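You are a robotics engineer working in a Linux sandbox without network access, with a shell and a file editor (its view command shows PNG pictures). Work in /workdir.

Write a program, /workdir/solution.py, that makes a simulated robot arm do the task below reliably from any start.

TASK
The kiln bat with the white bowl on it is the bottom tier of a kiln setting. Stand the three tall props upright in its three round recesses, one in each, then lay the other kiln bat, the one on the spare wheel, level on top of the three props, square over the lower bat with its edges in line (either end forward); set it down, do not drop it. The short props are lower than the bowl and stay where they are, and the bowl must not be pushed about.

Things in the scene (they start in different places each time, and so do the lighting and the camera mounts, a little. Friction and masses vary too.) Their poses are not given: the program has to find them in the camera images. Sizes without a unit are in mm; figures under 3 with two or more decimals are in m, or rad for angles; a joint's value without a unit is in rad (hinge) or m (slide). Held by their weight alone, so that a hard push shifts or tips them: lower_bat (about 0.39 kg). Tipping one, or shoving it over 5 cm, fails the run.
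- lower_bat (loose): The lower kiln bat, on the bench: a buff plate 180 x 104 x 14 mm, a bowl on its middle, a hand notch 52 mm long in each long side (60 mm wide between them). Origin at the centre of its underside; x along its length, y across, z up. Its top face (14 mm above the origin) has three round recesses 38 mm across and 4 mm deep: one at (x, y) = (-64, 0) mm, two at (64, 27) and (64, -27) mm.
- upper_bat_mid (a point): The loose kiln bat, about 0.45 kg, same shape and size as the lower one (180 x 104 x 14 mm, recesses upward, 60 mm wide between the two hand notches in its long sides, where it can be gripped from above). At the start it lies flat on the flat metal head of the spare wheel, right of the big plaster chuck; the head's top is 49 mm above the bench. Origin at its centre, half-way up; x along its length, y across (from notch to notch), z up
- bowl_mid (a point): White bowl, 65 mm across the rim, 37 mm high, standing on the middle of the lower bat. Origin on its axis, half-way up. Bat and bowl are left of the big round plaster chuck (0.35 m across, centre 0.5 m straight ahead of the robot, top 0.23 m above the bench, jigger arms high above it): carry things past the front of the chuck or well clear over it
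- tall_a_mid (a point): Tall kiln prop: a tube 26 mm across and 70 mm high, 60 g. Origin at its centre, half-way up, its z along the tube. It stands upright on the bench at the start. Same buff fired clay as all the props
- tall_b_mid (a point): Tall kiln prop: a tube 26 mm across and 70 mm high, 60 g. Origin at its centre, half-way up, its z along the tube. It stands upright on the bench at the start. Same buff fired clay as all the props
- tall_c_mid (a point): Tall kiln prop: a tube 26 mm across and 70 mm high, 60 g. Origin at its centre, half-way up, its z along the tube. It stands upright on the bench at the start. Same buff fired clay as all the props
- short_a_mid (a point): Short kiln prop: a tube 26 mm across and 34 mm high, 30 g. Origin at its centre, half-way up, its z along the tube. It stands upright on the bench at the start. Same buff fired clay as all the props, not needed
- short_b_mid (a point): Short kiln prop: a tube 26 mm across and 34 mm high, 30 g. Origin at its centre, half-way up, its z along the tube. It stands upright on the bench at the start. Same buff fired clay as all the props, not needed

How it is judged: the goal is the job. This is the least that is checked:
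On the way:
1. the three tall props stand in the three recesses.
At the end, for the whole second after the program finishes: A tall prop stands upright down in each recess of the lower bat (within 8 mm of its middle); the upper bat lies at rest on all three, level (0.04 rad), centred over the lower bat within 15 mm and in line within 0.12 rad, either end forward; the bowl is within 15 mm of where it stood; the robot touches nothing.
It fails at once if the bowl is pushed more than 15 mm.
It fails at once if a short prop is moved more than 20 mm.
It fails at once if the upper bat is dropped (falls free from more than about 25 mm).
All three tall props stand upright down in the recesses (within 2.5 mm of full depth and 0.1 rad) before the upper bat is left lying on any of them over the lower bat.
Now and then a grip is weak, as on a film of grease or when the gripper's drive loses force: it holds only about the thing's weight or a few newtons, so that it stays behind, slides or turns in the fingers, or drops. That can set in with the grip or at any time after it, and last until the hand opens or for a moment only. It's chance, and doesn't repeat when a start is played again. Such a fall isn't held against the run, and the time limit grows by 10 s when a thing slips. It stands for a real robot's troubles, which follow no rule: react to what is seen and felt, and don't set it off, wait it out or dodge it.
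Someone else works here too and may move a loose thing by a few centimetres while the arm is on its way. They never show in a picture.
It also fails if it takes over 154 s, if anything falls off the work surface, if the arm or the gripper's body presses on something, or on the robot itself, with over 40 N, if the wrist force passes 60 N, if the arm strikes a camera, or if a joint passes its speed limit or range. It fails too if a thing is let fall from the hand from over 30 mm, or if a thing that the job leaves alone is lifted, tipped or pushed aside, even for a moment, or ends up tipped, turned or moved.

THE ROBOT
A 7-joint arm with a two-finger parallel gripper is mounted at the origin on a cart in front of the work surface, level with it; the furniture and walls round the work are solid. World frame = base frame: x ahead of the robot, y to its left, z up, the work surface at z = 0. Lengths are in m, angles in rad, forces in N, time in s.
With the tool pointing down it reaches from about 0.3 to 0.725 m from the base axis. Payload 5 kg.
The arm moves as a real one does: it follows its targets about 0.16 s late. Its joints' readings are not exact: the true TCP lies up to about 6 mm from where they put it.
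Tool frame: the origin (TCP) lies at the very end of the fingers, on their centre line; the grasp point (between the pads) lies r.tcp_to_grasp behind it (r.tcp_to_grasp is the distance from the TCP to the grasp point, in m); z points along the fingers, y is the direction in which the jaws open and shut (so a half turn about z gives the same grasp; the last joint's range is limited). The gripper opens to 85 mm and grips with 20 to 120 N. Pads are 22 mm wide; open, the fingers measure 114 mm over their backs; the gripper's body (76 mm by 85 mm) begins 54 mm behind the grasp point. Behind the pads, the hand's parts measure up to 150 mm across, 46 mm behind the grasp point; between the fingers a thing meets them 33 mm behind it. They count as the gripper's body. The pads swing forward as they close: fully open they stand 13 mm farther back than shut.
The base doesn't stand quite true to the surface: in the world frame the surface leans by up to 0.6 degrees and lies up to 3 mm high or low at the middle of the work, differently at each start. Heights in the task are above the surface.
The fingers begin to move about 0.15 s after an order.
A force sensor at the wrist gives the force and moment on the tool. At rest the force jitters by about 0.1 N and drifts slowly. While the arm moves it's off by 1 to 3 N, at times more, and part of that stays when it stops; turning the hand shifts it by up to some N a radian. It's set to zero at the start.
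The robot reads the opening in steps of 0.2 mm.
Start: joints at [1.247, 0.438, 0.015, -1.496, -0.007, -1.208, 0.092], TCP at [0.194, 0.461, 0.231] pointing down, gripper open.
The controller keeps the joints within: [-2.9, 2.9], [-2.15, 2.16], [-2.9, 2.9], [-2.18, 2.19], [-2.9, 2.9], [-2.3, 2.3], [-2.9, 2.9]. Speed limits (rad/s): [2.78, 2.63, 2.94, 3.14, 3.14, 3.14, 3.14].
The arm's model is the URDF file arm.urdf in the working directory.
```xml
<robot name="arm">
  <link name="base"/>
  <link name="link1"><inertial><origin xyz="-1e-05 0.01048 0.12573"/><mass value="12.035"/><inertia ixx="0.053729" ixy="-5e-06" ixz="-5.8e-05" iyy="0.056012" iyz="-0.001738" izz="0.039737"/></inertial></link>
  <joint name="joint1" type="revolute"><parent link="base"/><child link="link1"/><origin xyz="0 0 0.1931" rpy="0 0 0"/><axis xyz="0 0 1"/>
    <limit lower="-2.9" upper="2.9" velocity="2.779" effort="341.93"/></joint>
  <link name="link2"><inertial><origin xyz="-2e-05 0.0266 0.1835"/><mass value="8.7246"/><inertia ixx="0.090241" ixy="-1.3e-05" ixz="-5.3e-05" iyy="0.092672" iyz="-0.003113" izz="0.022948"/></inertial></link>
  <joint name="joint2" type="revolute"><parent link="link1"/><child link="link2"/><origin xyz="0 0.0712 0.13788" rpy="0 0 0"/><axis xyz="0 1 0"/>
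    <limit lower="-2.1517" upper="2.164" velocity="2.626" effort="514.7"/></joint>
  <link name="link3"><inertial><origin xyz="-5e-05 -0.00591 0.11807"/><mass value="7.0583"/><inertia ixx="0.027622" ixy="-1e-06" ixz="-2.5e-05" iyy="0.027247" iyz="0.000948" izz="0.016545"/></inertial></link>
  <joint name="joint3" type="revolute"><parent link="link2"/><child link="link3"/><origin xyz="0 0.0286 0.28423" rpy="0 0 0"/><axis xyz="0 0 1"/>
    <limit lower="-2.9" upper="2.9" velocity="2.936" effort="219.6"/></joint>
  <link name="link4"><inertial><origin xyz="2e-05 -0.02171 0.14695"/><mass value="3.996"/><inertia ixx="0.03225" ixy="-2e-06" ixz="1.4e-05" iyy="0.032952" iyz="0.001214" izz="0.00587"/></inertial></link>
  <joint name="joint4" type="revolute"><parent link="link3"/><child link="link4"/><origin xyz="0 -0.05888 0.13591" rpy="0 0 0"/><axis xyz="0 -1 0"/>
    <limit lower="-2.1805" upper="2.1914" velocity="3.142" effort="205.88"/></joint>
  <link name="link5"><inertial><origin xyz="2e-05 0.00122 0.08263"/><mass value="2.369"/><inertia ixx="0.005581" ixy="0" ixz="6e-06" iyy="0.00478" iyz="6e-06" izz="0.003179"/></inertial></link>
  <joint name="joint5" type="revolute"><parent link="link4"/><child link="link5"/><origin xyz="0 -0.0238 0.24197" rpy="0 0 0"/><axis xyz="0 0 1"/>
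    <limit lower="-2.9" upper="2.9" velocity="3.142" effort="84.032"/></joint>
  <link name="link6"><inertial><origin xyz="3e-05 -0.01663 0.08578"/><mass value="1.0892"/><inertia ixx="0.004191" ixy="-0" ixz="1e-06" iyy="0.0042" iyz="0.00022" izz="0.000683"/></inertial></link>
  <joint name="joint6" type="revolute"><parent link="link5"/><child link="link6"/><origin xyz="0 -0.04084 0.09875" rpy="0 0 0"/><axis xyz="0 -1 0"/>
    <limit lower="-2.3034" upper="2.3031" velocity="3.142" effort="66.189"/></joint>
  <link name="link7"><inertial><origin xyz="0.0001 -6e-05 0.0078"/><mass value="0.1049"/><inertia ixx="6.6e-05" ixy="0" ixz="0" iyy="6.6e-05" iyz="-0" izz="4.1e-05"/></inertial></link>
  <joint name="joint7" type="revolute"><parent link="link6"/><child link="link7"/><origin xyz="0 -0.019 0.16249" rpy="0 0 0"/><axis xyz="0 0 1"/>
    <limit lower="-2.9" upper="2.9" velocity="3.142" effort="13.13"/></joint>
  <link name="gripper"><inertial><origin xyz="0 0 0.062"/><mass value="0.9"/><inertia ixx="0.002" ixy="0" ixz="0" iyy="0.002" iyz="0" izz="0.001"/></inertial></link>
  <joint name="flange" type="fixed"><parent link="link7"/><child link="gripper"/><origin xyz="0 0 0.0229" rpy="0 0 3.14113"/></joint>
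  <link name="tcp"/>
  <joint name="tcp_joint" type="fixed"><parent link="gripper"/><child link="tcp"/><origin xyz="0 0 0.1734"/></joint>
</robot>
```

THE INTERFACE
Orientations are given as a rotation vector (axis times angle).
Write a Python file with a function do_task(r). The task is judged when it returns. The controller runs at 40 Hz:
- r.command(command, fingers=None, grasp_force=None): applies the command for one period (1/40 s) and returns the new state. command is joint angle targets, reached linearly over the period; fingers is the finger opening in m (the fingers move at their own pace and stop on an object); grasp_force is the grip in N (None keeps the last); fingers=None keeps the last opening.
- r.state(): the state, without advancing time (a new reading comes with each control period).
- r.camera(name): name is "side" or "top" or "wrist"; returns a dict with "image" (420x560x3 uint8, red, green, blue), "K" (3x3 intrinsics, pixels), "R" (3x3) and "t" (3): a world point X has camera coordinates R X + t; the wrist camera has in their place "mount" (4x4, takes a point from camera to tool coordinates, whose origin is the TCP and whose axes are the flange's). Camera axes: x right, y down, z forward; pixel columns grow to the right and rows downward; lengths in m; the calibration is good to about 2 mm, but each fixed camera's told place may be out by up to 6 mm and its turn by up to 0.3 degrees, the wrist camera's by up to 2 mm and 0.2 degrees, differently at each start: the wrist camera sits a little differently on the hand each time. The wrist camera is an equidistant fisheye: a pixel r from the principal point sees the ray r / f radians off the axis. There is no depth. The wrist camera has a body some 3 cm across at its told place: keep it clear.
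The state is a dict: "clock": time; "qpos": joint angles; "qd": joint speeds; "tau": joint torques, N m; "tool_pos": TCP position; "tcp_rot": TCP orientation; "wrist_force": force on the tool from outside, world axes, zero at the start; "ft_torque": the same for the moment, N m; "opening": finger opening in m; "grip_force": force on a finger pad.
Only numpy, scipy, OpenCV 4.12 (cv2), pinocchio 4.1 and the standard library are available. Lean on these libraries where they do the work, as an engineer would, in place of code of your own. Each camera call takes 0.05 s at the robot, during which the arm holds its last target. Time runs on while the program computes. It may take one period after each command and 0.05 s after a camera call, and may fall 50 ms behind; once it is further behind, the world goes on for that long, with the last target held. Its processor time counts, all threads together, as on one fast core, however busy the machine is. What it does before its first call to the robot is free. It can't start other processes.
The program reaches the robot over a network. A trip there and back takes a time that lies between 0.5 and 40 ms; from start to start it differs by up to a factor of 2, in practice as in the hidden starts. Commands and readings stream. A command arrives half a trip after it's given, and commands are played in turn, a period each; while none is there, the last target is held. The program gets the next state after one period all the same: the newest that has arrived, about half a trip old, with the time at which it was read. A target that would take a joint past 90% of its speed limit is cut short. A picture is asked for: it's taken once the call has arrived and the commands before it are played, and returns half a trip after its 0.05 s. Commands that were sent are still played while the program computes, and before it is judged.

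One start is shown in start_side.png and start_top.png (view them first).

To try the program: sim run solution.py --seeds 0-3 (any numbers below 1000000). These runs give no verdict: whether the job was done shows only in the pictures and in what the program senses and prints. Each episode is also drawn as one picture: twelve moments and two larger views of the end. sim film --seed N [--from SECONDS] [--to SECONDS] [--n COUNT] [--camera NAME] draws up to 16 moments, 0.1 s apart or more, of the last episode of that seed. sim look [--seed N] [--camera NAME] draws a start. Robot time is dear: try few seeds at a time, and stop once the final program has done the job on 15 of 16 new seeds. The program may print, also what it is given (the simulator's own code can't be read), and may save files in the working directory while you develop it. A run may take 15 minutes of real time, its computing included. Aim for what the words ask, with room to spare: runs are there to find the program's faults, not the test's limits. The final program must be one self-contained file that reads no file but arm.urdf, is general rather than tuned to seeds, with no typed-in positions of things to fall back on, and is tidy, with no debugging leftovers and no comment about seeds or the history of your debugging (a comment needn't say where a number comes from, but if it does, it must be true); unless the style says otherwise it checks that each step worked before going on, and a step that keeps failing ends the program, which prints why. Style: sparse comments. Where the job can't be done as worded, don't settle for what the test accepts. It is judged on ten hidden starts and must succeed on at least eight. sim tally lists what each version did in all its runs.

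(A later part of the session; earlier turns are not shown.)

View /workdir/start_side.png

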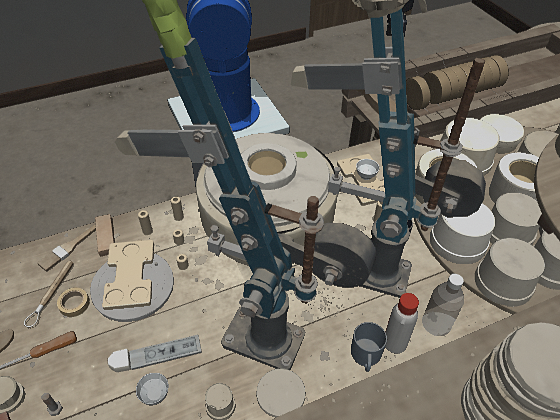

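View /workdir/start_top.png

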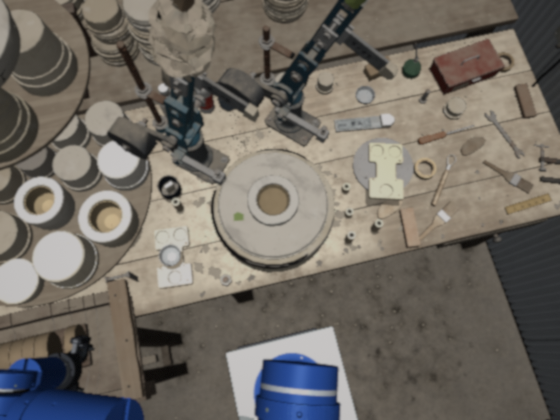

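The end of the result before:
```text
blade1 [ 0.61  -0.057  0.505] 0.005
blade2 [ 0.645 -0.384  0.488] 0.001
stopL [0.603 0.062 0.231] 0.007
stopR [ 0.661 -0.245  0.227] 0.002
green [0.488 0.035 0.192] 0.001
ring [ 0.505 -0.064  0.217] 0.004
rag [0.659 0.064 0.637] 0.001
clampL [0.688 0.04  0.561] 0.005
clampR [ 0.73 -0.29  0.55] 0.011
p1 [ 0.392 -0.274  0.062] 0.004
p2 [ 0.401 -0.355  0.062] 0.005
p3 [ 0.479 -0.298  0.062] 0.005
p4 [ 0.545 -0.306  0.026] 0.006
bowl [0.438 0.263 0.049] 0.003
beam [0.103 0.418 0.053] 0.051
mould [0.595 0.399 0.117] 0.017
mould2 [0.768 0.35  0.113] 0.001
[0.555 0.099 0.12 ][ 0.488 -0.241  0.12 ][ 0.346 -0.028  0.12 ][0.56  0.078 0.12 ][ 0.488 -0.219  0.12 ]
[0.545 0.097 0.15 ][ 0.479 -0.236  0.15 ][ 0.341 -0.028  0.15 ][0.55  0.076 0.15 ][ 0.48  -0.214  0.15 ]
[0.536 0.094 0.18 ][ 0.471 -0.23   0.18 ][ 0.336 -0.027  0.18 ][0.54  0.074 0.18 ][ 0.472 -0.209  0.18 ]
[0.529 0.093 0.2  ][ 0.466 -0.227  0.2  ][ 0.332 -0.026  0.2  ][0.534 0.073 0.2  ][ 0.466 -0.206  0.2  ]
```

```bash
cd /workdir; cat > p1.py <<'E'
import pickle, numpy as np, pinocchio as pin
M=pin.buildModelFromUrdf('arm.urdf');D=M.createData();F=M.getFrameId('tcp')
def fk(q):
    pin.framesForwardKinematics(M,D,q);return D.oMf[F].homogeneous.copy()
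def down(a):
    c,s=np.cos(a),np.sin(a);return np.array([[c,s,0],[s,-c,0],[0,0,-1.]])
def ik(p,R,q):
    q=q.copy()
    for _ in range(20):
        T=fk(q);e=np.r_[p-T[:3,3],pin.log3(R@T[:3,:3].T),-q[2]*.1]
        if np.abs(e[:6]).max()<1e-6:break
        J=pin.computeFrameJacobian(M,D,q,F,pin.LOCAL_WORLD_ALIGNED)
        q+=np.linalg.solve(np.vstack([J,np.eye(7)[2]]),e)
    return q
def do_task(r):
    q=r.state()['qpos'];T=fk(q);cur=np.r_[T[:3,3],np.arctan2(T[1,0],T[0,0])]
    out={'top':r.camera('top'),'side':r.camera('side'),'w':[],'log':[]}
    for g,f in [((.36,.29,.25,.6),0),((.46,.26,.22,0),.085),((.46,.26,.13,0),.085),((.59,.22,.15,0),.085),((.40,.24,.3,0),0),((.40,-.06,.3,0),.085),((.42,-.34,.3,-.6),.085),((.45,-.34,.2,-1.57),.085),((.40,-.31,.12,-1.9),.05),((.53,-.42,.17,0),.085),((.53,-.42,.11,0),.026),((.53,-.42,.11,0),.001)]:
        g=np.array(g);n=int(40*max(.6,np.linalg.norm((g-cur)[:3])/.25,abs(g[3]-cur[3])/.9))
        for i in range(1,n+1):
            t=i/n;x=cur+(g-cur)*t**3*(10-15*t+6*t*t);q=ik(x[:3],down(x[3]),q);s=r.command(q,fingers=f or None);out['log'].append((q,s))
        cur=g
        if f:
            for i in range(24):s=r.command(q);out['log'].append((q,s))
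            out['w'].append((r.camera('wrist'),r.state()))
    pickle.dump(out,open('d/p1_%d.pkl'%(out['top']['image'].sum()%100000),'wb'));print(out['top']['image'].sum()%100000)
E
sim run p1.py --seeds 4-6; cat > v2.py <<'E'
import pickle,glob,cv2,numpy as np
for i,f in enumerate(sorted(glob.glob('d/p1*'))):
    o=pickle.load(open(f,'rb'));I=[c['image'][...,::-1] for c,s in o['w']];I=I[:9]
    cv2.imwrite('a%d.png'%i,np.vstack([np.hstack(I[k:k+3]) for k in(0,3,6)]))
E
python3 v2.py
```

View /workdir/a0.png

View /workdir/a1.png

```text
seed 4: ran (19.3 s)
  peaks (forces smoothed over 0.04 s; joint_speed as a share of its limit): {'wrist_N': 1.85, 'joint_speed': 0.54}
  printed:
    56300
seed 5: ran (19.24 s)
  peaks (forces smoothed over 0.04 s; joint_speed as a share of its limit): {'wrist_N': 1.84, 'joint_speed': 0.54}
  printed:
    21260
seed 6: ran (19.32 s)
  peaks (forces smoothed over 0.04 s; joint_speed as a share of its limit): {'wrist_N': 1.84, 'joint_speed': 0.54}
  printed:
    19486
seed 4 drawn, picture: /workdir/pics/film_7_4.png
seed 5 drawn, picture: /workdir/pics/film_7_5.png
seed 6 drawn, picture: /workdir/pics/film_7_6.png
3 run
```

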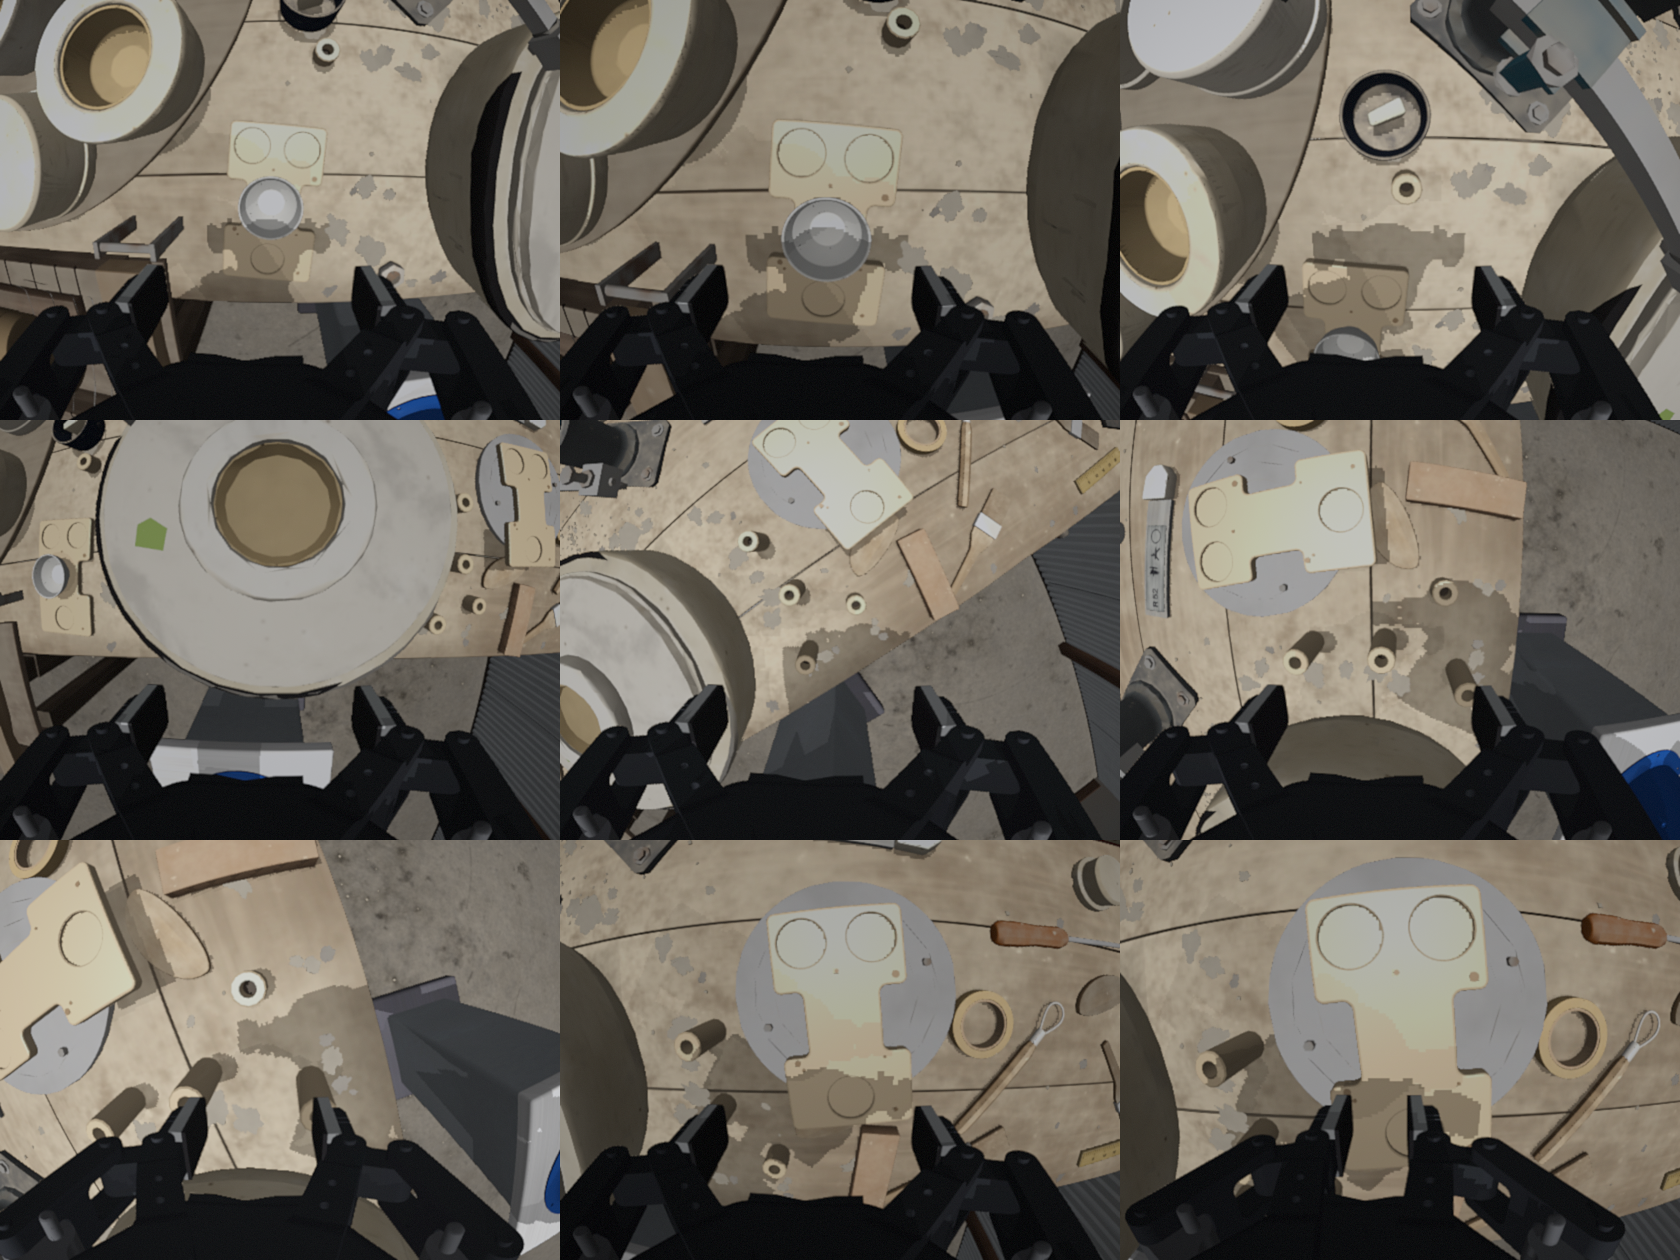

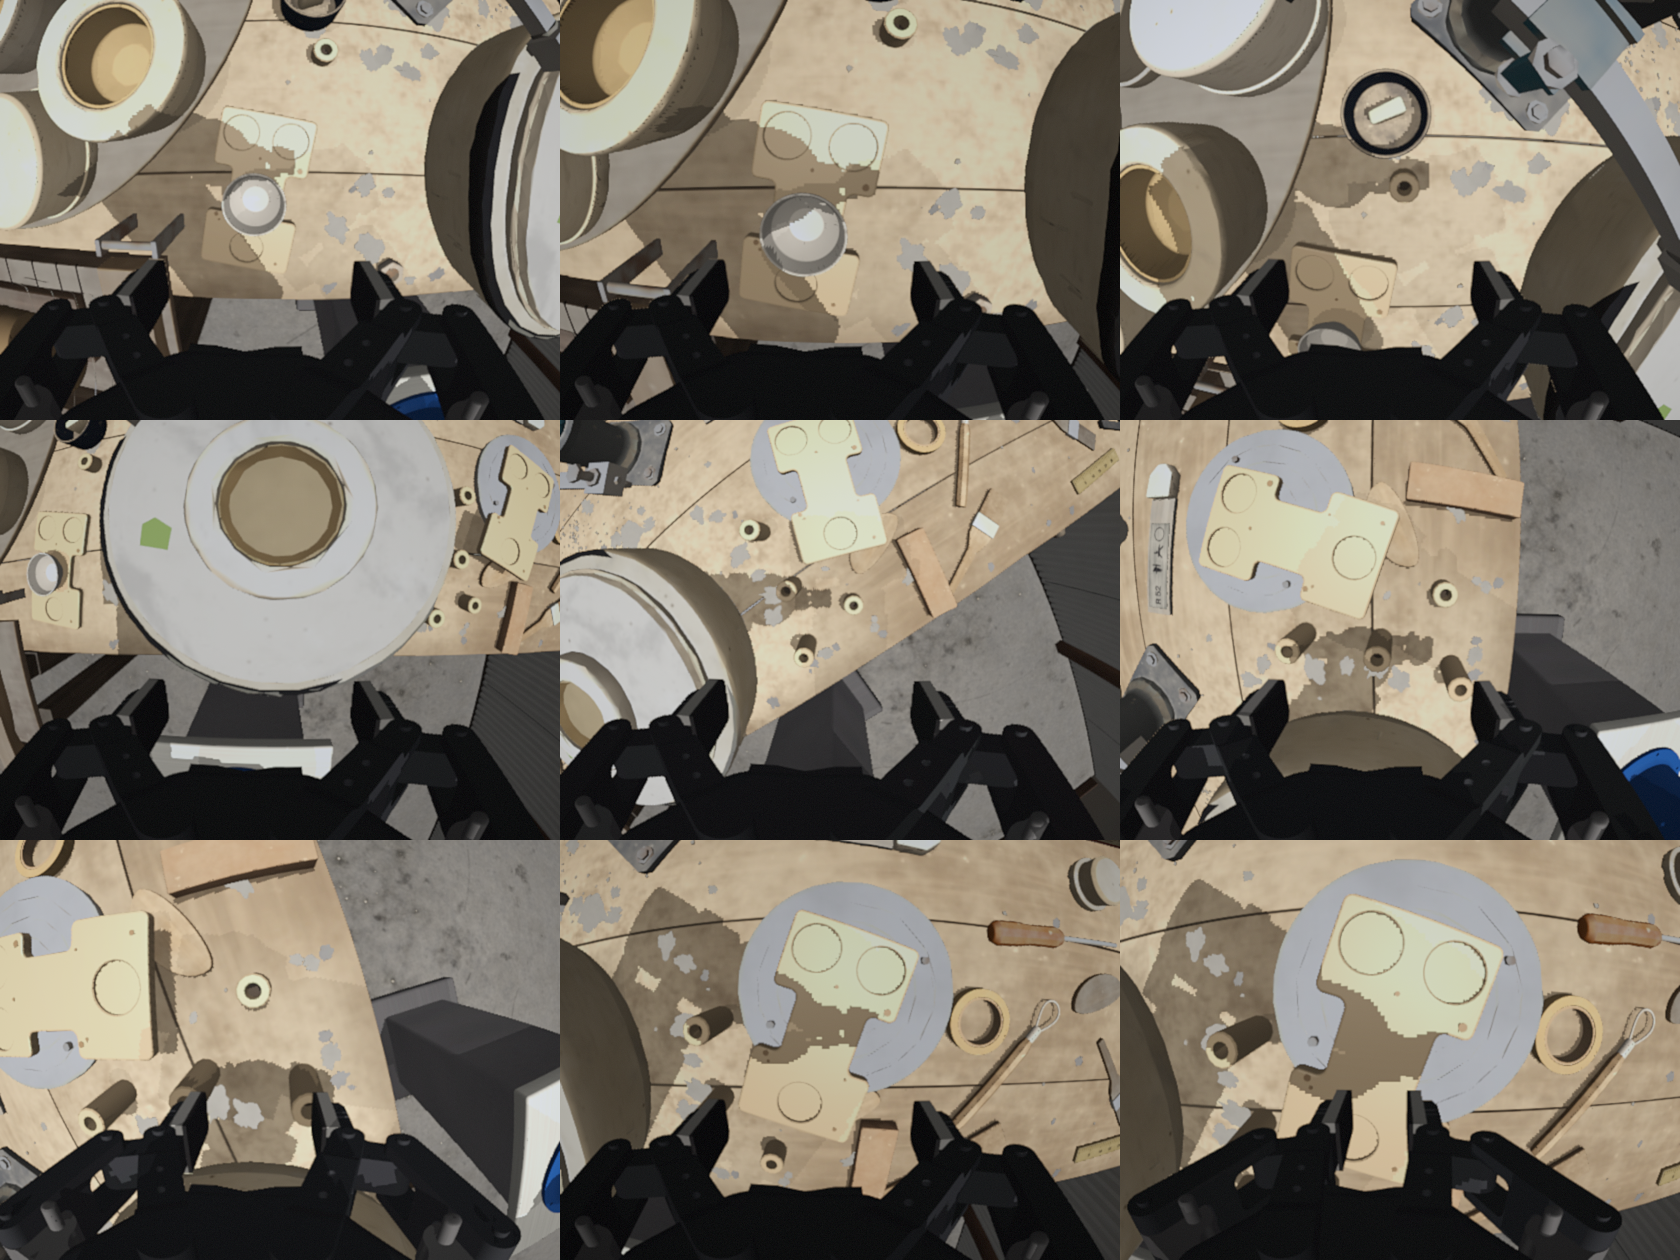

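```bash
cd /workdir; cat > v3.py <<'E'
import pickle,glob,cv2,numpy as np
from p1 import fk
np.set_printoptions(precision=2,suppress=True,linewidth=160)
o=pickle.load(open(sorted(glob.glob('d/p1*'))[0],'rb'))
for q,s in o['log'][100:200:3]:print('%.3f'%s['clock'],fk(q)[:3,3]*1e3,(s['tool_pos']-fk(q)[:3,3])*1e3,s['wrist_force'],s['grip_force'])
for c,s in o['w']:print(s['clock'],s['tool_pos']*1e3,s['opening'],s['wrist_force'])
cv2.imwrite('a.png',np.hstack([cv2.resize(o['w'][i][0]['image'][y:y+260,x:x+260,::-1],None,fx=3,fy=3,interpolation=cv2.INTER_CUBIC) for i,x,y in((8,160,30),(6,80,90))]))
E
python3 v3.py
```

View /workdir/pics/film_7_4.png

View /workdir/a.png

```text
2.758 [460. 260. 168.] [ 2.9   1.74 44.63] [ 0.86 -0.25  1.18] 0.0
2.833 [460.   260.   148.89] [ 3.07  1.38 49.89] [ 0.65 -1.04  1.79] 0.0
2.908 [460.   260.   135.81] [ 2.25  0.75 44.37] [-0.55 -0.27 -0.36] 0.0
2.983 [460.   260.   130.46] [ 1.1  -0.03 30.44] [-0.39 -0.93 -0.39] 0.0
3.058 [460. 260. 130.] [-0.28 -0.78 14.97] [ 0.31 -0.27 -0.68] 0.0
3.133 [460. 260. 130.] [-1.07 -1.11  5.15] [-0.02  0.02 -0.43] 0.0
3.208 [460. 260. 130.] [-0.56 -0.77  1.43] [ 0.47 -0.41 -0.1 ] 0.0
3.283 [460. 260. 130.] [ 0.19 -0.27  0.85] [ 0.33 -0.53  0.17] 0.0
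3.358 [460. 260. 130.] [ 0.42 -0.11  0.49] [ 0.3  -0.74  0.2 ] 0.0
3.433 [460. 260. 130.] [ 0.29 -0.2   0.15] [ 0.27 -0.63  0.24] 0.0
3.508 [460. 260. 130.] [ 0.12 -0.31 -0.11] [ 0.35 -0.45  0.08] 0.0
3.583 [460. 260. 130.] [ 0.04 -0.37 -0.25] [ 0.18 -0.68  0.16] 0.0
3.742 [460.09 259.97 130.01] [-0.12 -0.4  -0.41] [ 0.36 -0.64 -0.03] 0.0
3.817 [464.61 258.58 130.71] [-4.68  0.98 -1.15] [ 0.24 -0.64  0.11] 0.0
3.892 [479.79 253.91 133.04] [-19.71   5.39  -3.48] [ 0.29 -0.09  0.02] 0.0
3.967 [505.06 246.14 136.93] [-41.67  12.13  -6.3 ] [-0.71  0.71 -0.66] 0.0
4.042 [535.11 236.89 141.56] [-60.76  18.77  -6.67] [-1.73 -0.33 -0.68] 0.0
4.117 [562.72 228.4  145.8 ] [-67.26  22.77  -5.38] [-1.59 -0.22 -0.42] 0.0
4.192 [581.61 222.58 148.71] [-58.49  21.35  -3.36] [1.08 0.97 0.62] 0.0
4.267 [589.34 220.2  149.9 ] [-38.03  14.81  -1.45] [ 1.75 -0.16  1.45] 0.0
4.342 [590. 220. 150.] [-16.34   6.71  -0.88] [ 2.44 -0.05  0.29] 0.0
4.417 [590. 220. 150.] [-3.81  0.97 -2.02] [ 1.27 -0.48 -0.21] 0.0
4.492 [590. 220. 150.] [-0.05 -1.73 -2.86] [ 1.28 -1.06 -0.7 ] 0.0
4.567 [590. 220. 150.] [-0.48 -2.22 -1.89] [ 0.31 -0.39  0.58] 0.0
4.642 [590. 220. 150.] [-0.55 -2.25 -0.98] [ 0.48 -0.49 -0.09] 0.0
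4.717 [590. 220. 150.] [-0.03 -2.01 -0.04] [ 0.25 -0.36  0.09] 0.0
4.792 [590. 220. 150.] [ 0.45 -1.79  0.63] [ 0.32 -0.57  0.26] 0.0
4.867 [590. 220. 150.] [ 0.66 -1.7   1.  ] [ 0.19 -0.39  0.1 ] 0.0
5.025 [589.97 220.   150.03] [ 0.64 -1.15  1.3 ] [-0.02 -0.39  0.16] 0.0
5.100 [588.12 220.2  151.48] [ 2.37 -0.83 -0.05] [ 0.32 -0.47 -0.02] 0.0
5.175 [581.16 220.93 156.98] [ 9.18 -1.17 -5.53] [ 0.31 -0.78 -0.02] 0.0
5.250 [567.6  222.36 167.68] [ 22.17  -1.96 -16.35] [ 0.92 -0.6  -0.26] 0.0
5.325 [547.62 224.46 183.46] [ 36.14  -4.11 -31.89] [ 1.74 -0.65 -1.57] 0.0
5.400 [522.66 227.09 203.16] [ 48.06  -6.98 -46.51] [ 1.89 -1.32 -1.58] 0.0
2.4333 [459.74 260.59 220.45] 0.08511600000000001 [ 0.11 -0.45  0.03]
3.7167 [459.98 259.59 129.62] 0.08511600000000001 [ 0.12 -0.54 -0.13]
5.0 [590.65 218.66 151.29] 0.08511600000000001 [ 0.35 -0.51 -0.16]
7.8333 [399.86 -59.22 300.02] 0.08511600000000001 [ 0.35 -0.36  0.06]
9.6167 [ 420.16 -340.05  299.68] 0.08511600000000001 [ 0.46 -0.92  0.03]
11.375 [ 450.24 -339.85  200.28] 0.08511600000000001 [-0.25 -1.3   0.21]
12.6583 [ 400.62 -309.58  119.89] 0.049938 [-0.36 -1.21  0.17]
15.4417 [ 529.63 -420.5   170.25] 0.08511600000000001 [ 0.21 -0.23  0.05]
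16.725 [ 529.57 -420.23  109.56] 0.026076000000000002 [ 0.19 -0.56  0.06]
18.0083 [ 529.61 -420.04  109.42] 0.000984 [ 0.29 -0.53  0.28]
```

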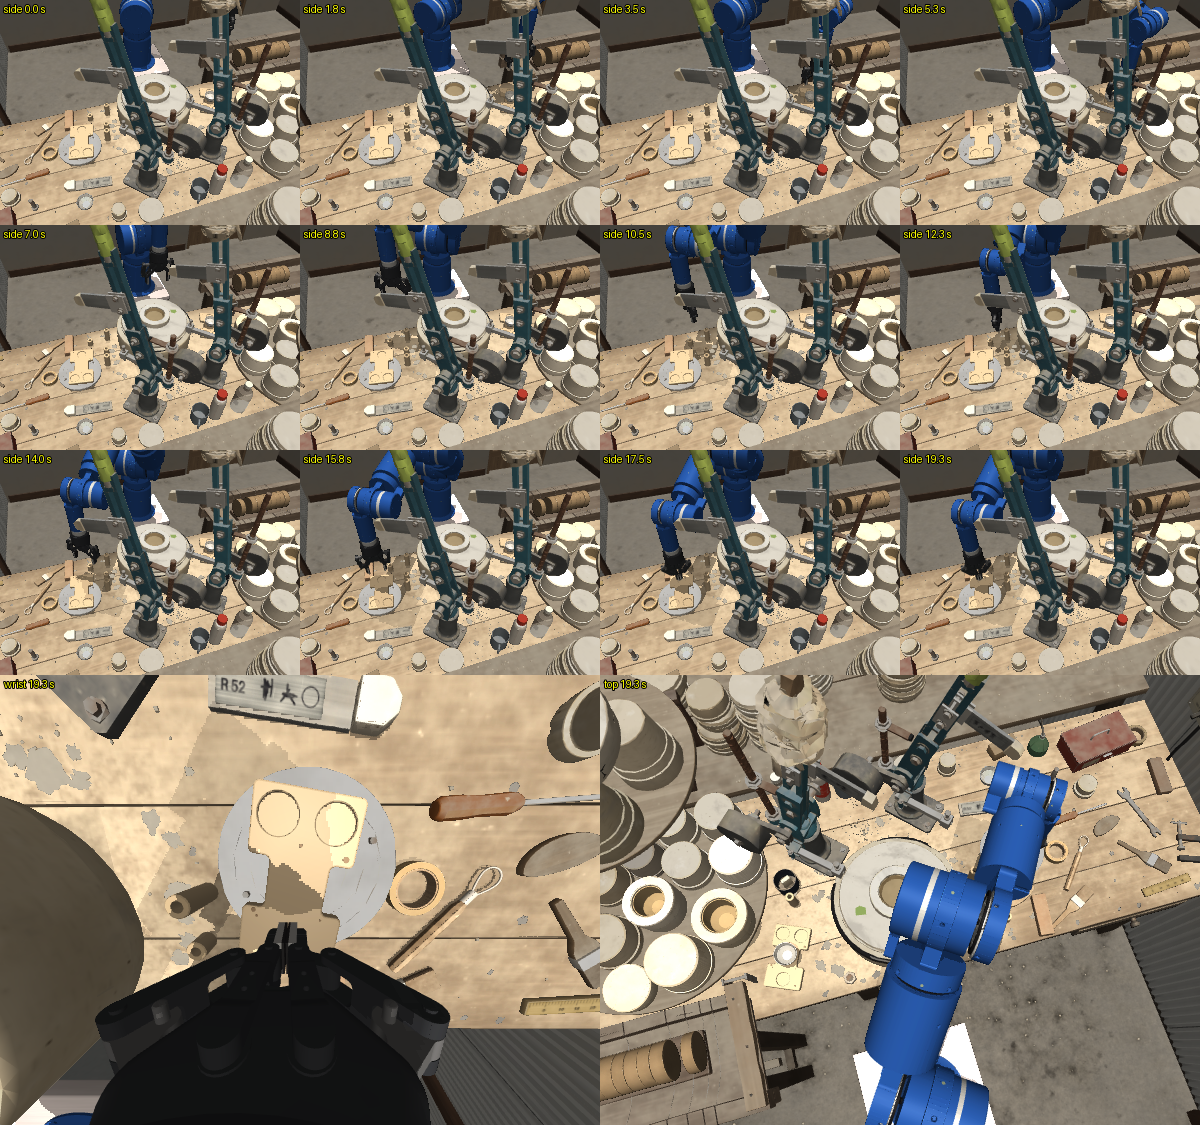

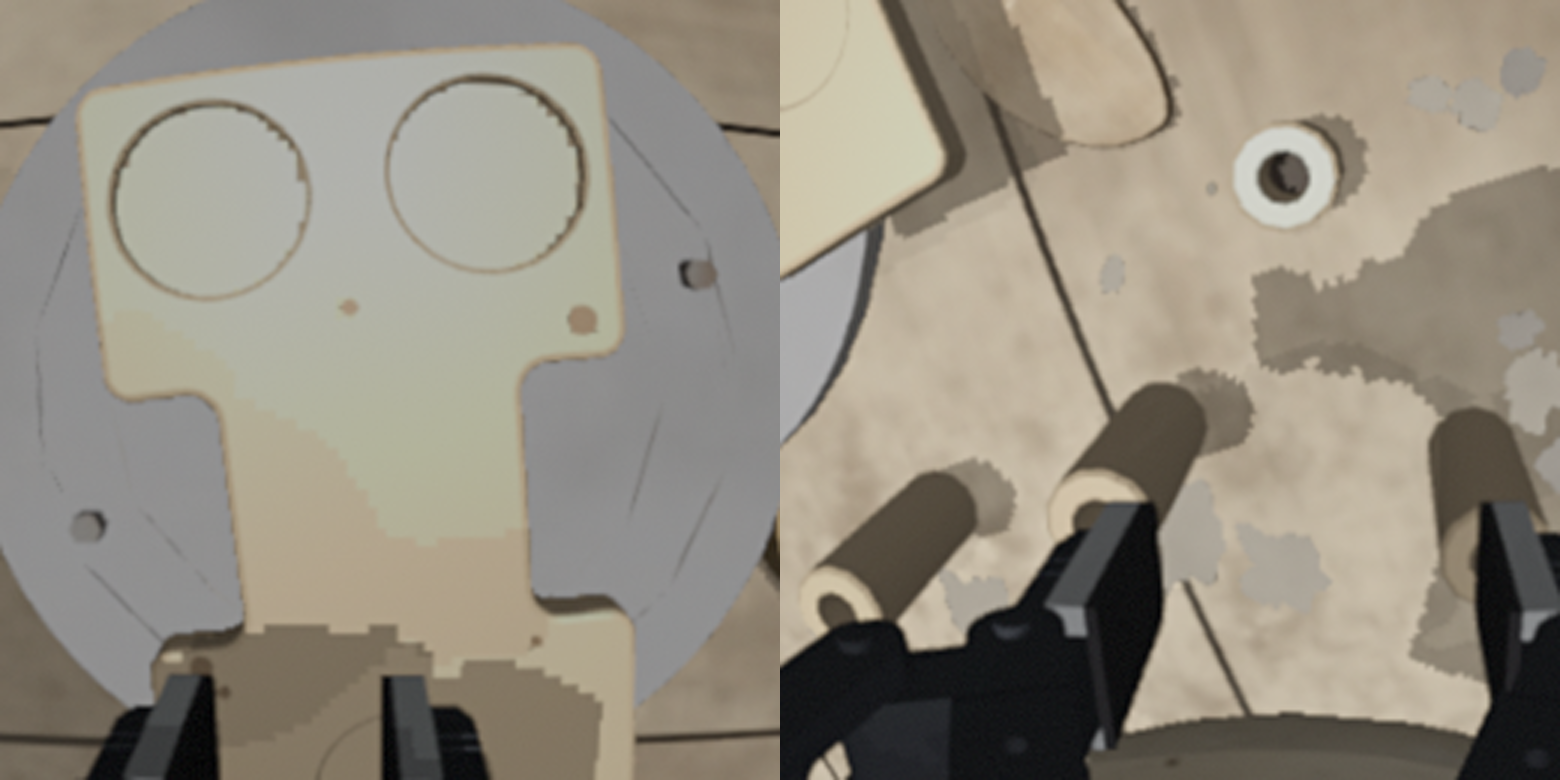

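```bash
cd /workdir; cat > part1.py <<'E'
"""Set a kiln tier: three tall props into the lower bat's recesses, then the upper bat on top."""
import cv2
import numpy as np
import pinocchio as pin
from scipy.spatial.transform import Rotation

cv2.setNumThreads(1)

PROP_RADIUS, BORE_RADIUS, TALL, SHORT = 0.013, 0.0063, 0.070, 0.034
BAT_THICKNESS, RECESS_RADIUS, RECESS_DEPTH = 0.014, 0.019, 0.004
RECESSES = np.array([[0.064, 0.027, 0], [0.064, -0.027, 0], [-0.064, 0, 0]])
BOWL_RADIUS, BOWL_HEIGHT = 0.0325, 0.037
WHEEL_TOP = 0.049
UP = np.array([0, 0, 1.0])


class Failure(Exception):
    """The job cannot go on."""


class Retry(Exception):
    """This attempt did not work; look again and start the step afresh."""


def frame(position, yaw=0.0):
    T = np.eye(4)
    T[:3, :3] = pin.exp3(UP * yaw)
    T[:3, 3] = position
    return T


def apply(T, points):
    return np.asarray(points) @ T[:3, :3].T + T[:3, 3]


def yaw_of(T):
    return np.arctan2(T[1, 0], T[0, 0])


def wrap(angle, period=2 * np.pi):
    return (angle + period / 2) % period - period / 2


def unit(v):
    return v / np.linalg.norm(v, axis=-1, keepdims=True)


def gap(a, b):
    return np.hypot(a[0] - b[0], a[1] - b[1])


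# An edge model has rows of point, tangent, normal, and 1 if it is brighter along the normal.
# The frames of bats and props lie in the middle of their top faces.

def circle_edges(centre, radius, count, signed=0):
    a = np.arange(count) * 2 * np.pi / count
    normal = np.c_[np.cos(a), np.sin(a), 0 * a]
    return np.c_[centre + radius * normal, np.cross(UP, normal), normal, np.full(count, signed)]


def line_edges(a, b, trim=0.005):
    a, b = np.r_[a, 0], np.r_[b, 0]
    tangent = unit(b - a)
    points = np.linspace(a + trim * tangent, b - trim * tangent, int(gap(a, b) / 0.004))
    return np.c_[points, np.tile(np.r_[tangent, np.cross(tangent, UP), 0], (len(points), 1))]


def bat_edges():
    side = np.array([[90, 52], [26, 52], [26, 30], [-26, 30], [-26, 52], [-90, 52]]) / 1000
    corners = np.vstack([side, -side])
    outline = [line_edges(a, b) for a, b in zip(corners, np.roll(corners, -1, axis=0))]
    return np.vstack(outline + [circle_edges(c, RECESS_RADIUS, 40, 1) for c in RECESSES])


BAT = bat_edges()
RIM = np.vstack([circle_edges(0, BORE_RADIUS, 28, 1), circle_edges(0, PROP_RADIUS, 36)])


def sample(image, pixels):
    return cv2.remap(image, pixels.astype(np.float32), None, cv2.INTER_LINEAR)


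class View:
    """One picture with its geometry and its log-colour gradients."""

    def __init__(self, shot, tool=None):
        self.image, self.K, self.tool = shot["image"], shot["K"], tool
        hidden = np.zeros(self.image.shape[:2], np.uint8)
        if tool is None:
            self.pose = np.linalg.inv(np.vstack([np.c_[shot["R"], shot["t"]], [0, 0, 0, 1]]))
        else:
            self.pose = tool @ shot["mount"]
            low = self.image[240:].astype(int)
            hidden[240:] = (low[..., 0] < 60) & (low[..., 2] >= low[..., 0] - 3)
            hidden = cv2.dilate(cv2.medianBlur(hidden, 5), np.ones((9, 9), np.uint8))
        hidden[:3] = hidden[-3:] = hidden[:, :3] = hidden[:, -3:] = 1
        self.clear = (1 - hidden).astype(np.float32)
        self.eye = self.pose[:3, 3]
        self.log = cv2.GaussianBlur(np.log(self.image.astype(np.float32) + 10), (0, 0), 0.6)
        self.gx, self.gy = gradients(self.log)

    def project(self, points):
        c = (points - self.eye) @ self.pose[:3, :3]
        if self.tool is None:
            scale = 1 / c[..., 2:]
        else:
            radius = np.hypot(c[..., :1], c[..., 1:2]) + 1e-12
            scale = np.arctan2(radius, c[..., 2:]) / radius
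        return c[..., :2] * scale * self.K[0, 0] + self.K[:2, 2]

    def sees(self, points, posts=()):
        """Which points are hidden neither by the hand nor by a post (x, y, radius, top)."""
        seen = sample(self.clear, self.project(points)[None])[0] > 0.99
        ray = self.eye - points
        for x, y, radius, top in posts:
            to_axis = np.array([x, y]) - points[:, :2]
            along = (to_axis * ray[:, :2]).sum(1) / ((ray[:, :2] ** 2).sum(1) + 1e-12)
            along = np.clip(along, 0, (top - points[:, 2]) / ray[:, 2])
            seen &= np.linalg.norm(to_axis - along[:, None] * ray[:, :2], axis=1) > radius + 0.002
        return seen

    def plan(self, centre, reach, step):
        """The picture laid on the level plane through centre: points, colours, visibility."""
        ticks = np.arange(-round(reach / step), round(reach / step) + 1) * step
        x, y = np.meshgrid(ticks, ticks)
        points = np.dstack([x, y, 0 * x]) + centre
        pixels = self.project(points)
        return points, sample(self.log, pixels), cv2.erode(sample(self.clear, pixels), None) > 0.99


def gradients(image):
    return cv2.Sobel(image, -1, 1, 0, scale=1 / 8), cv2.Sobel(image, -1, 0, 1, scale=1 / 8)


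def search(view, model, centre, reach, step, yaws=(0.0,), count=1, contrast=0.015):
    """The best level poses of a flat model near centre, by correlating edge directions."""
    half = int(np.linalg.norm(model[:, :2], axis=1).max() / step) + 2
    points, colours, seen = view.plan(centre, reach + half * step, step)
    gx, gy = gradients(cv2.GaussianBlur(colours, (0, 0), 0.7))
    g = gx + 1j * gy
    seen = cv2.erode(seen.astype(np.uint8), None)
    field = (g * g).mean(2) / ((gx * gx + gy * gy).mean(2) + contrast ** 2) * seen
    field = cv2.GaussianBlur(np.dstack([field.real, field.imag]).astype(np.float32), (0, 0), 0.7)
    scores = []
    for yaw in yaws:
        cells = np.rint(apply(frame(0, yaw), model[:, :3])[:, :2] / step).astype(int) + half
        angle = 2 * (np.arctan2(model[:, 7], model[:, 6]) + yaw)
        template = np.zeros((2 * half + 1, 2 * half + 1, 2), np.float32)
        np.add.at(template, (cells[:, 1], cells[:, 0]), np.c_[np.cos(angle), np.sin(angle)])
        scores.append(cv2.matchTemplate(field, template, cv2.TM_CCORR) / len(model))
    best, turn = np.max(scores, 0), np.argmax(scores, 0)
    rows, cols = np.nonzero(best == cv2.dilate(best, np.ones((11, 11), np.uint8)))
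    order = np.argsort(-best[rows, cols])[:count]
    return [(frame(points[i + half, j + half], yaws[turn[i, j]]), best[i, j])
            for i, j in zip(rows[order], cols[order])]


def match_edges(view, model, T, window, posts):
    """For each visible model point: distance to the picture's edge, its weight, its Jacobian."""
    model = model[view.sees(apply(T, model[:, :3]), posts)]
    if not len(model):
        return np.zeros((0, 8))
    points = apply(T, model[:, :3])
    pixels = view.project(points)
    slope = np.stack([view.project(points + 1e-4 * a) - pixels for a in T[:3, :3].T], 2) / 1e-4
    normal = unit(np.einsum("nij,nj->ni", slope, model[:, 3:6])[:, ::-1] * [1, -1])
    linear = np.einsum("ni,nij->nj", normal, slope)
    sign = np.sign((linear * model[:, 6:9]).sum(1))[:, None]
    normal, linear = normal * sign, linear * sign
    offsets = np.arange(-window, window + 0.1, 0.25)
    at = pixels[:, None] + offsets[:, None] * normal[:, None]
    g = (sample(view.gx, at) * normal[:, 0, None, None]
         + sample(view.gy, at) * normal[:, 1, None, None])
    strength = np.where(model[:, 9:] > 0, np.maximum(g.mean(2), 0), np.sqrt((g * g).mean(2)))
    strength = cv2.blur(strength, (5, 1))
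    peak = strength >= cv2.dilate(strength, np.ones((1, 5), np.uint8))
    peak[:, [0, -1]] = False
    weight = peak * strength ** 2 / (strength ** 2 + 0.012 ** 2)
    pick = np.argmax(weight * strength ** 0.25 * np.exp(-(offsets / window) ** 2), axis=1)
    return np.c_[offsets[pick], weight[np.arange(len(pick)), pick],
                 linear, np.cross(model[:, :3], linear)]


def fit(views, model, T, slack, posts=(), windows=(5, 4, 3, 2, 2)):
    """Fit a pose to the pictures' edges; returns it with the share of edge that was found.

    slack is how far T may be out, along and about its own axes.
    """
    T, moved = T.copy(), np.zeros(6)
    prior = 1 / (np.asarray(slack) + 1e-7) ** 2
    for window in windows:
        found = np.vstack([match_edges(v, model, T, window, posts) for v in views])
        error, J = found[:, 0], found[:, 2:]
        weight = found[:, 1] / (1 + (3 * error / window) ** 2) / 4
        step = np.linalg.solve((J.T * weight) @ J + np.diag(prior),
                               J.T @ (weight * error) - prior * moved)
        moved += step
        T = T @ pin.exp6(step).homogeneous
    agree = found[:, 1] * (np.abs(error - J @ step) < 1.2)
    return T, agree.sum() / max(len(found), 0.25 * len(model) * len(views))


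def find_bat(views, centre, reach, yaws, z_slack=0.01, posts=()):
    guesses = search(views[0], BAT, centre, reach, 0.002, yaws, count=2)
    starts = [T for T, _ in guesses]
    if np.ptp(yaws) > np.pi:
        starts.append(starts[0] @ frame(0, np.pi))
    fits = []
    for T in starts:
        blocking = [(*apply(T, [x, y, 0])[:2], radius, T[2, 3] + top) for x, y, radius, top in posts]
        fits.append(fit(views, BAT, T, [0.02, 0.02, z_slack, 0, 0, 0.2], blocking, (6, 5, 4, 3, 2, 2)))
    return max(fits, key=lambda f: f[1])


def find_props(views, centre, reach):
    """Tops of the upright props, by triangulating rims seen in two pictures."""
    rays = [[unit(T[:3, 3] - v.eye)
             for T, score in search(v, RIM, centre, reach, 0.0012, count=10, contrast=0.03)
             if score > 0.3] for v in views]
    tops = []
    for a in rays[0]:
        for b in rays[1]:
            s, t = np.linalg.lstsq(np.c_[a, -b], views[1].eye - views[0].eye, rcond=None)[0]
            p, q = views[0].eye + s * a, views[1].eye + t * b
            if np.linalg.norm(p - q) < 0.004 and abs(p[2] - centre[2]) < 0.05:
                T, quality = fit(views, RIM, frame((p + q) / 2), [0.01] * 3 + [0] * 3, windows=(3, 2, 2))
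                tops.append((quality, T[:3, 3]))
    props = []
    for quality, top in sorted(tops, key=lambda t: -t[0]):
        DEBUG("cand", quality, top)
        if quality > 0.6 and all(gap(top, other) > 0.02 for other in props):
            props.append(top)
    return props
E
cat > t1.py <<'E'
import pickle,glob,time
DEBUG=lambda *a:print('   ',*a)
exec(open('part1.py').read())
np.set_printoptions(precision=4,suppress=True)
def V(c,s):
    T=np.eye(4);T[:3,:3]=pin.exp3(s['tcp_rot']);T[:3,3]=s['tool_pos'];return View(c,T)
Y=np.arange(-np.pi,np.pi,.06)
for f in sorted(glob.glob('d/p1*')):
    o=pickle.load(open(f,'rb'));v=[V(*w) for w in o['w']];top=View(o['top']);print(f)
    B=[(0,0,BOWL_RADIUS,BOWL_HEIGHT)]
    for ids,c,p in(([0],(.45,.26,.014),B),([1],(.45,.26,.014),B),([2],(.45,.26,.014),B),([0,1,2],(.45,.26,.014),B),([-1],(.45,.26,.014),B),([4],(.5,-.4,.063),()),([5],(.5,-.4,.063),()),([7],(.5,-.4,.063),()),([8],(.5,-.4,.063),()),([-1],(.5,-.4,.063),())):
        t=time.process_time();T,q=find_bat([(v+[top])[i] for i in ids],np.array(c),.12,Y,posts=p);print(ids,T[:3,3],'%.3f q%.2f t%.2f'%(yaw_of(T),q,time.process_time()-t))
    for ids,c in(([0,2],(.5,.25,.052)),([4,5],(.47,-.33,.052))):
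        t=time.process_time();find_props([v[i] for i in ids],np.array(c),.2);print(time.process_time()-t)
    for r1 in(.042,.045,.048):
      print([(T[:3,3],s) for T,s in search(top,np.vstack([circle_edges(0,r1,60,1),circle_edges(0,.068,60)]),np.array([.5,0,.225]),.15,.003,count=2)])
E
python3 t1.py
```

```text
d/p1_19486.pkl
[0] [0.4381 0.2579 0.0119] -0.091 q0.64 t0.33
[1] [0.4387 0.2578 0.015 ] -0.092 q0.65 t0.32
[2] [0.4375 0.2592 0.0113] 3.054 q0.64 t0.31
[0, 1, 2] [0.4386 0.2583 0.0143] -0.089 q0.61 t0.34
[-1] [0.4449 0.2657 0.0084] -0.079 q0.60 t0.31
[4] [ 0.5537 -0.435   0.0583] 0.088 q0.64 t0.31
[5] [ 0.5542 -0.4345  0.06  ] 0.093 q0.70 t0.31
[7] [ 0.5529 -0.4359  0.0617] 0.092 q0.57 t0.31
[8] [ 0.5531 -0.4351  0.0622] 0.089 q0.52 t0.30
[-1] [ 0.5629 -0.4365  0.0627] 0.090 q0.65 t0.30
    cand 0.8300669099491531 [0.6069 0.2018 0.035 ]
0.04867610199999994
    cand 0.8674456793534683 [ 0.3928 -0.3608  0.0215]
    cand 0.8106248978808198 [ 0.3748 -0.2721  0.0723]
    cand 0.7936484514445394 [ 0.5359 -0.3035  0.0694]
    cand 0.6956099357617914 [ 0.4557 -0.3068  0.0695]
    cand 0.3821569686769364 [ 0.3756 -0.2744  0.0158]
    cand 0.30642784293901876 [ 0.5243 -0.3142  0.0469]
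0.056660001000000015
[(array([ 0.497, -0.063,  0.225]), np.float32(0.70576644)), (array([0.647, 0.066, 0.225]), np.float32(0.26737106))]
[(array([ 0.503, -0.063,  0.225]), np.float32(0.7370139)), (array([0.506, 0.042, 0.225]), np.float32(0.2668818))]
[(array([ 0.503, -0.066,  0.225]), np.float32(0.71451455)), (array([ 0.377, -0.045,  0.225]), np.float32(0.27163377))]
d/p1_21260.pkl
[0] [0.4506 0.2765 0.0075] -0.193 q0.60 t0.31
[1] [0.451 0.276 0.011] -0.196 q0.66 t0.30
[2] [0.4548 0.2771 0.0077] 2.956 q0.52 t0.30
[0, 1, 2] [0.4509 0.2763 0.0105] -0.194 q0.62 t0.32
[-1] [0.4552 0.2843 0.0068] -0.185 q0.57 t0.30
[4] [ 0.5422 -0.4188  0.0505] -0.349 q0.66 t0.30
[5] [ 0.5409 -0.4189  0.053 ] -0.332 q0.63 t0.29
[7] [ 0.5413 -0.4175  0.0535] -0.330 q0.61 t0.29
[8] [ 0.5414 -0.4179  0.055 ] -0.331 q0.67 t0.29
[-1] [ 0.542  -0.4156  0.0602] -0.348 q0.70 t0.29
    cand 0.7044097876153207 [0.6076 0.203  0.0302]
0.04492060399999964
    cand 0.9223498226059146 [ 0.4604 -0.3041  0.06  ]
    cand 0.8801476604229751 [ 0.3805 -0.2723  0.0608]
    cand 0.858086484378398 [ 0.3909 -0.3568  0.007 ]
    cand 0.8289114501820058 [ 0.5474 -0.3102  0.0571]
0.04978837499999944
[(array([ 0.491, -0.063,  0.225]), np.float32(0.73767966)), (array([0.641, 0.066, 0.225]), np.float32(0.27158886))]
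[(array([ 0.497, -0.063,  0.225]), np.float32(0.7580811)), (array([0.353, 0.138, 0.225]), np.float32(0.2792824))]
[(array([ 0.497, -0.063,  0.225]), np.float32(0.72189647)), (array([ 0.374, -0.042,  0.225]), np.float32(0.27450052))]
d/p1_56300.pkl
[0] [0.4547 0.2644 0.0078] -0.418 q0.59 t0.29
[1] [0.4552 0.2646 0.0106] -0.416 q0.66 t0.29
[2] [0.4555 0.2644 0.0119] -0.413 q0.60 t0.30
[0, 1, 2] [0.455  0.2645 0.0105] -0.415 q0.62 t0.35
[-1] [0.4563 0.2734 0.0077] -0.405 q0.57 t0.32
[4] [ 0.5583 -0.4258  0.0538] -0.164 q0.65 t0.31
[5] [ 0.5585 -0.4254  0.0596] -0.169 q0.66 t0.31
[7] [ 0.557  -0.4255  0.0609] -0.156 q0.62 t0.31
[8] [ 0.5573 -0.4257  0.0617] -0.159 q0.63 t0.32
[-1] [ 0.5546 -0.4245  0.0609] -0.179 q0.67 t0.32
    cand 0.904448954691093 [0.6089 0.2141 0.0689]
    cand 0.42361013512438817 [0.5997 0.2144 0.0273]
0.053045642000000726
    cand 0.9273908715924368 [ 0.4688 -0.2946  0.0264]
    cand 0.8902398764426386 [ 0.3892 -0.3614  0.0186]
    cand 0.8599902604124757 [ 0.5394 -0.3062  0.0672]
    cand 0.8444361389070072 [ 0.3804 -0.2727  0.0659]
0.056931801999999365
[(array([ 0.488, -0.06 ,  0.225]), np.float32(0.73036987)), (array([0.641, 0.072, 0.225]), np.float32(0.28354493))]
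[(array([ 0.491, -0.06 ,  0.225]), np.float32(0.74228054)), (array([0.644, 0.069, 0.225]), np.float32(0.30627215))]
[(array([ 0.494, -0.06 ,  0.225]), np.float32(0.6995805)), (array([0.647, 0.069, 0.225]), np.float32(0.29147652))]
```

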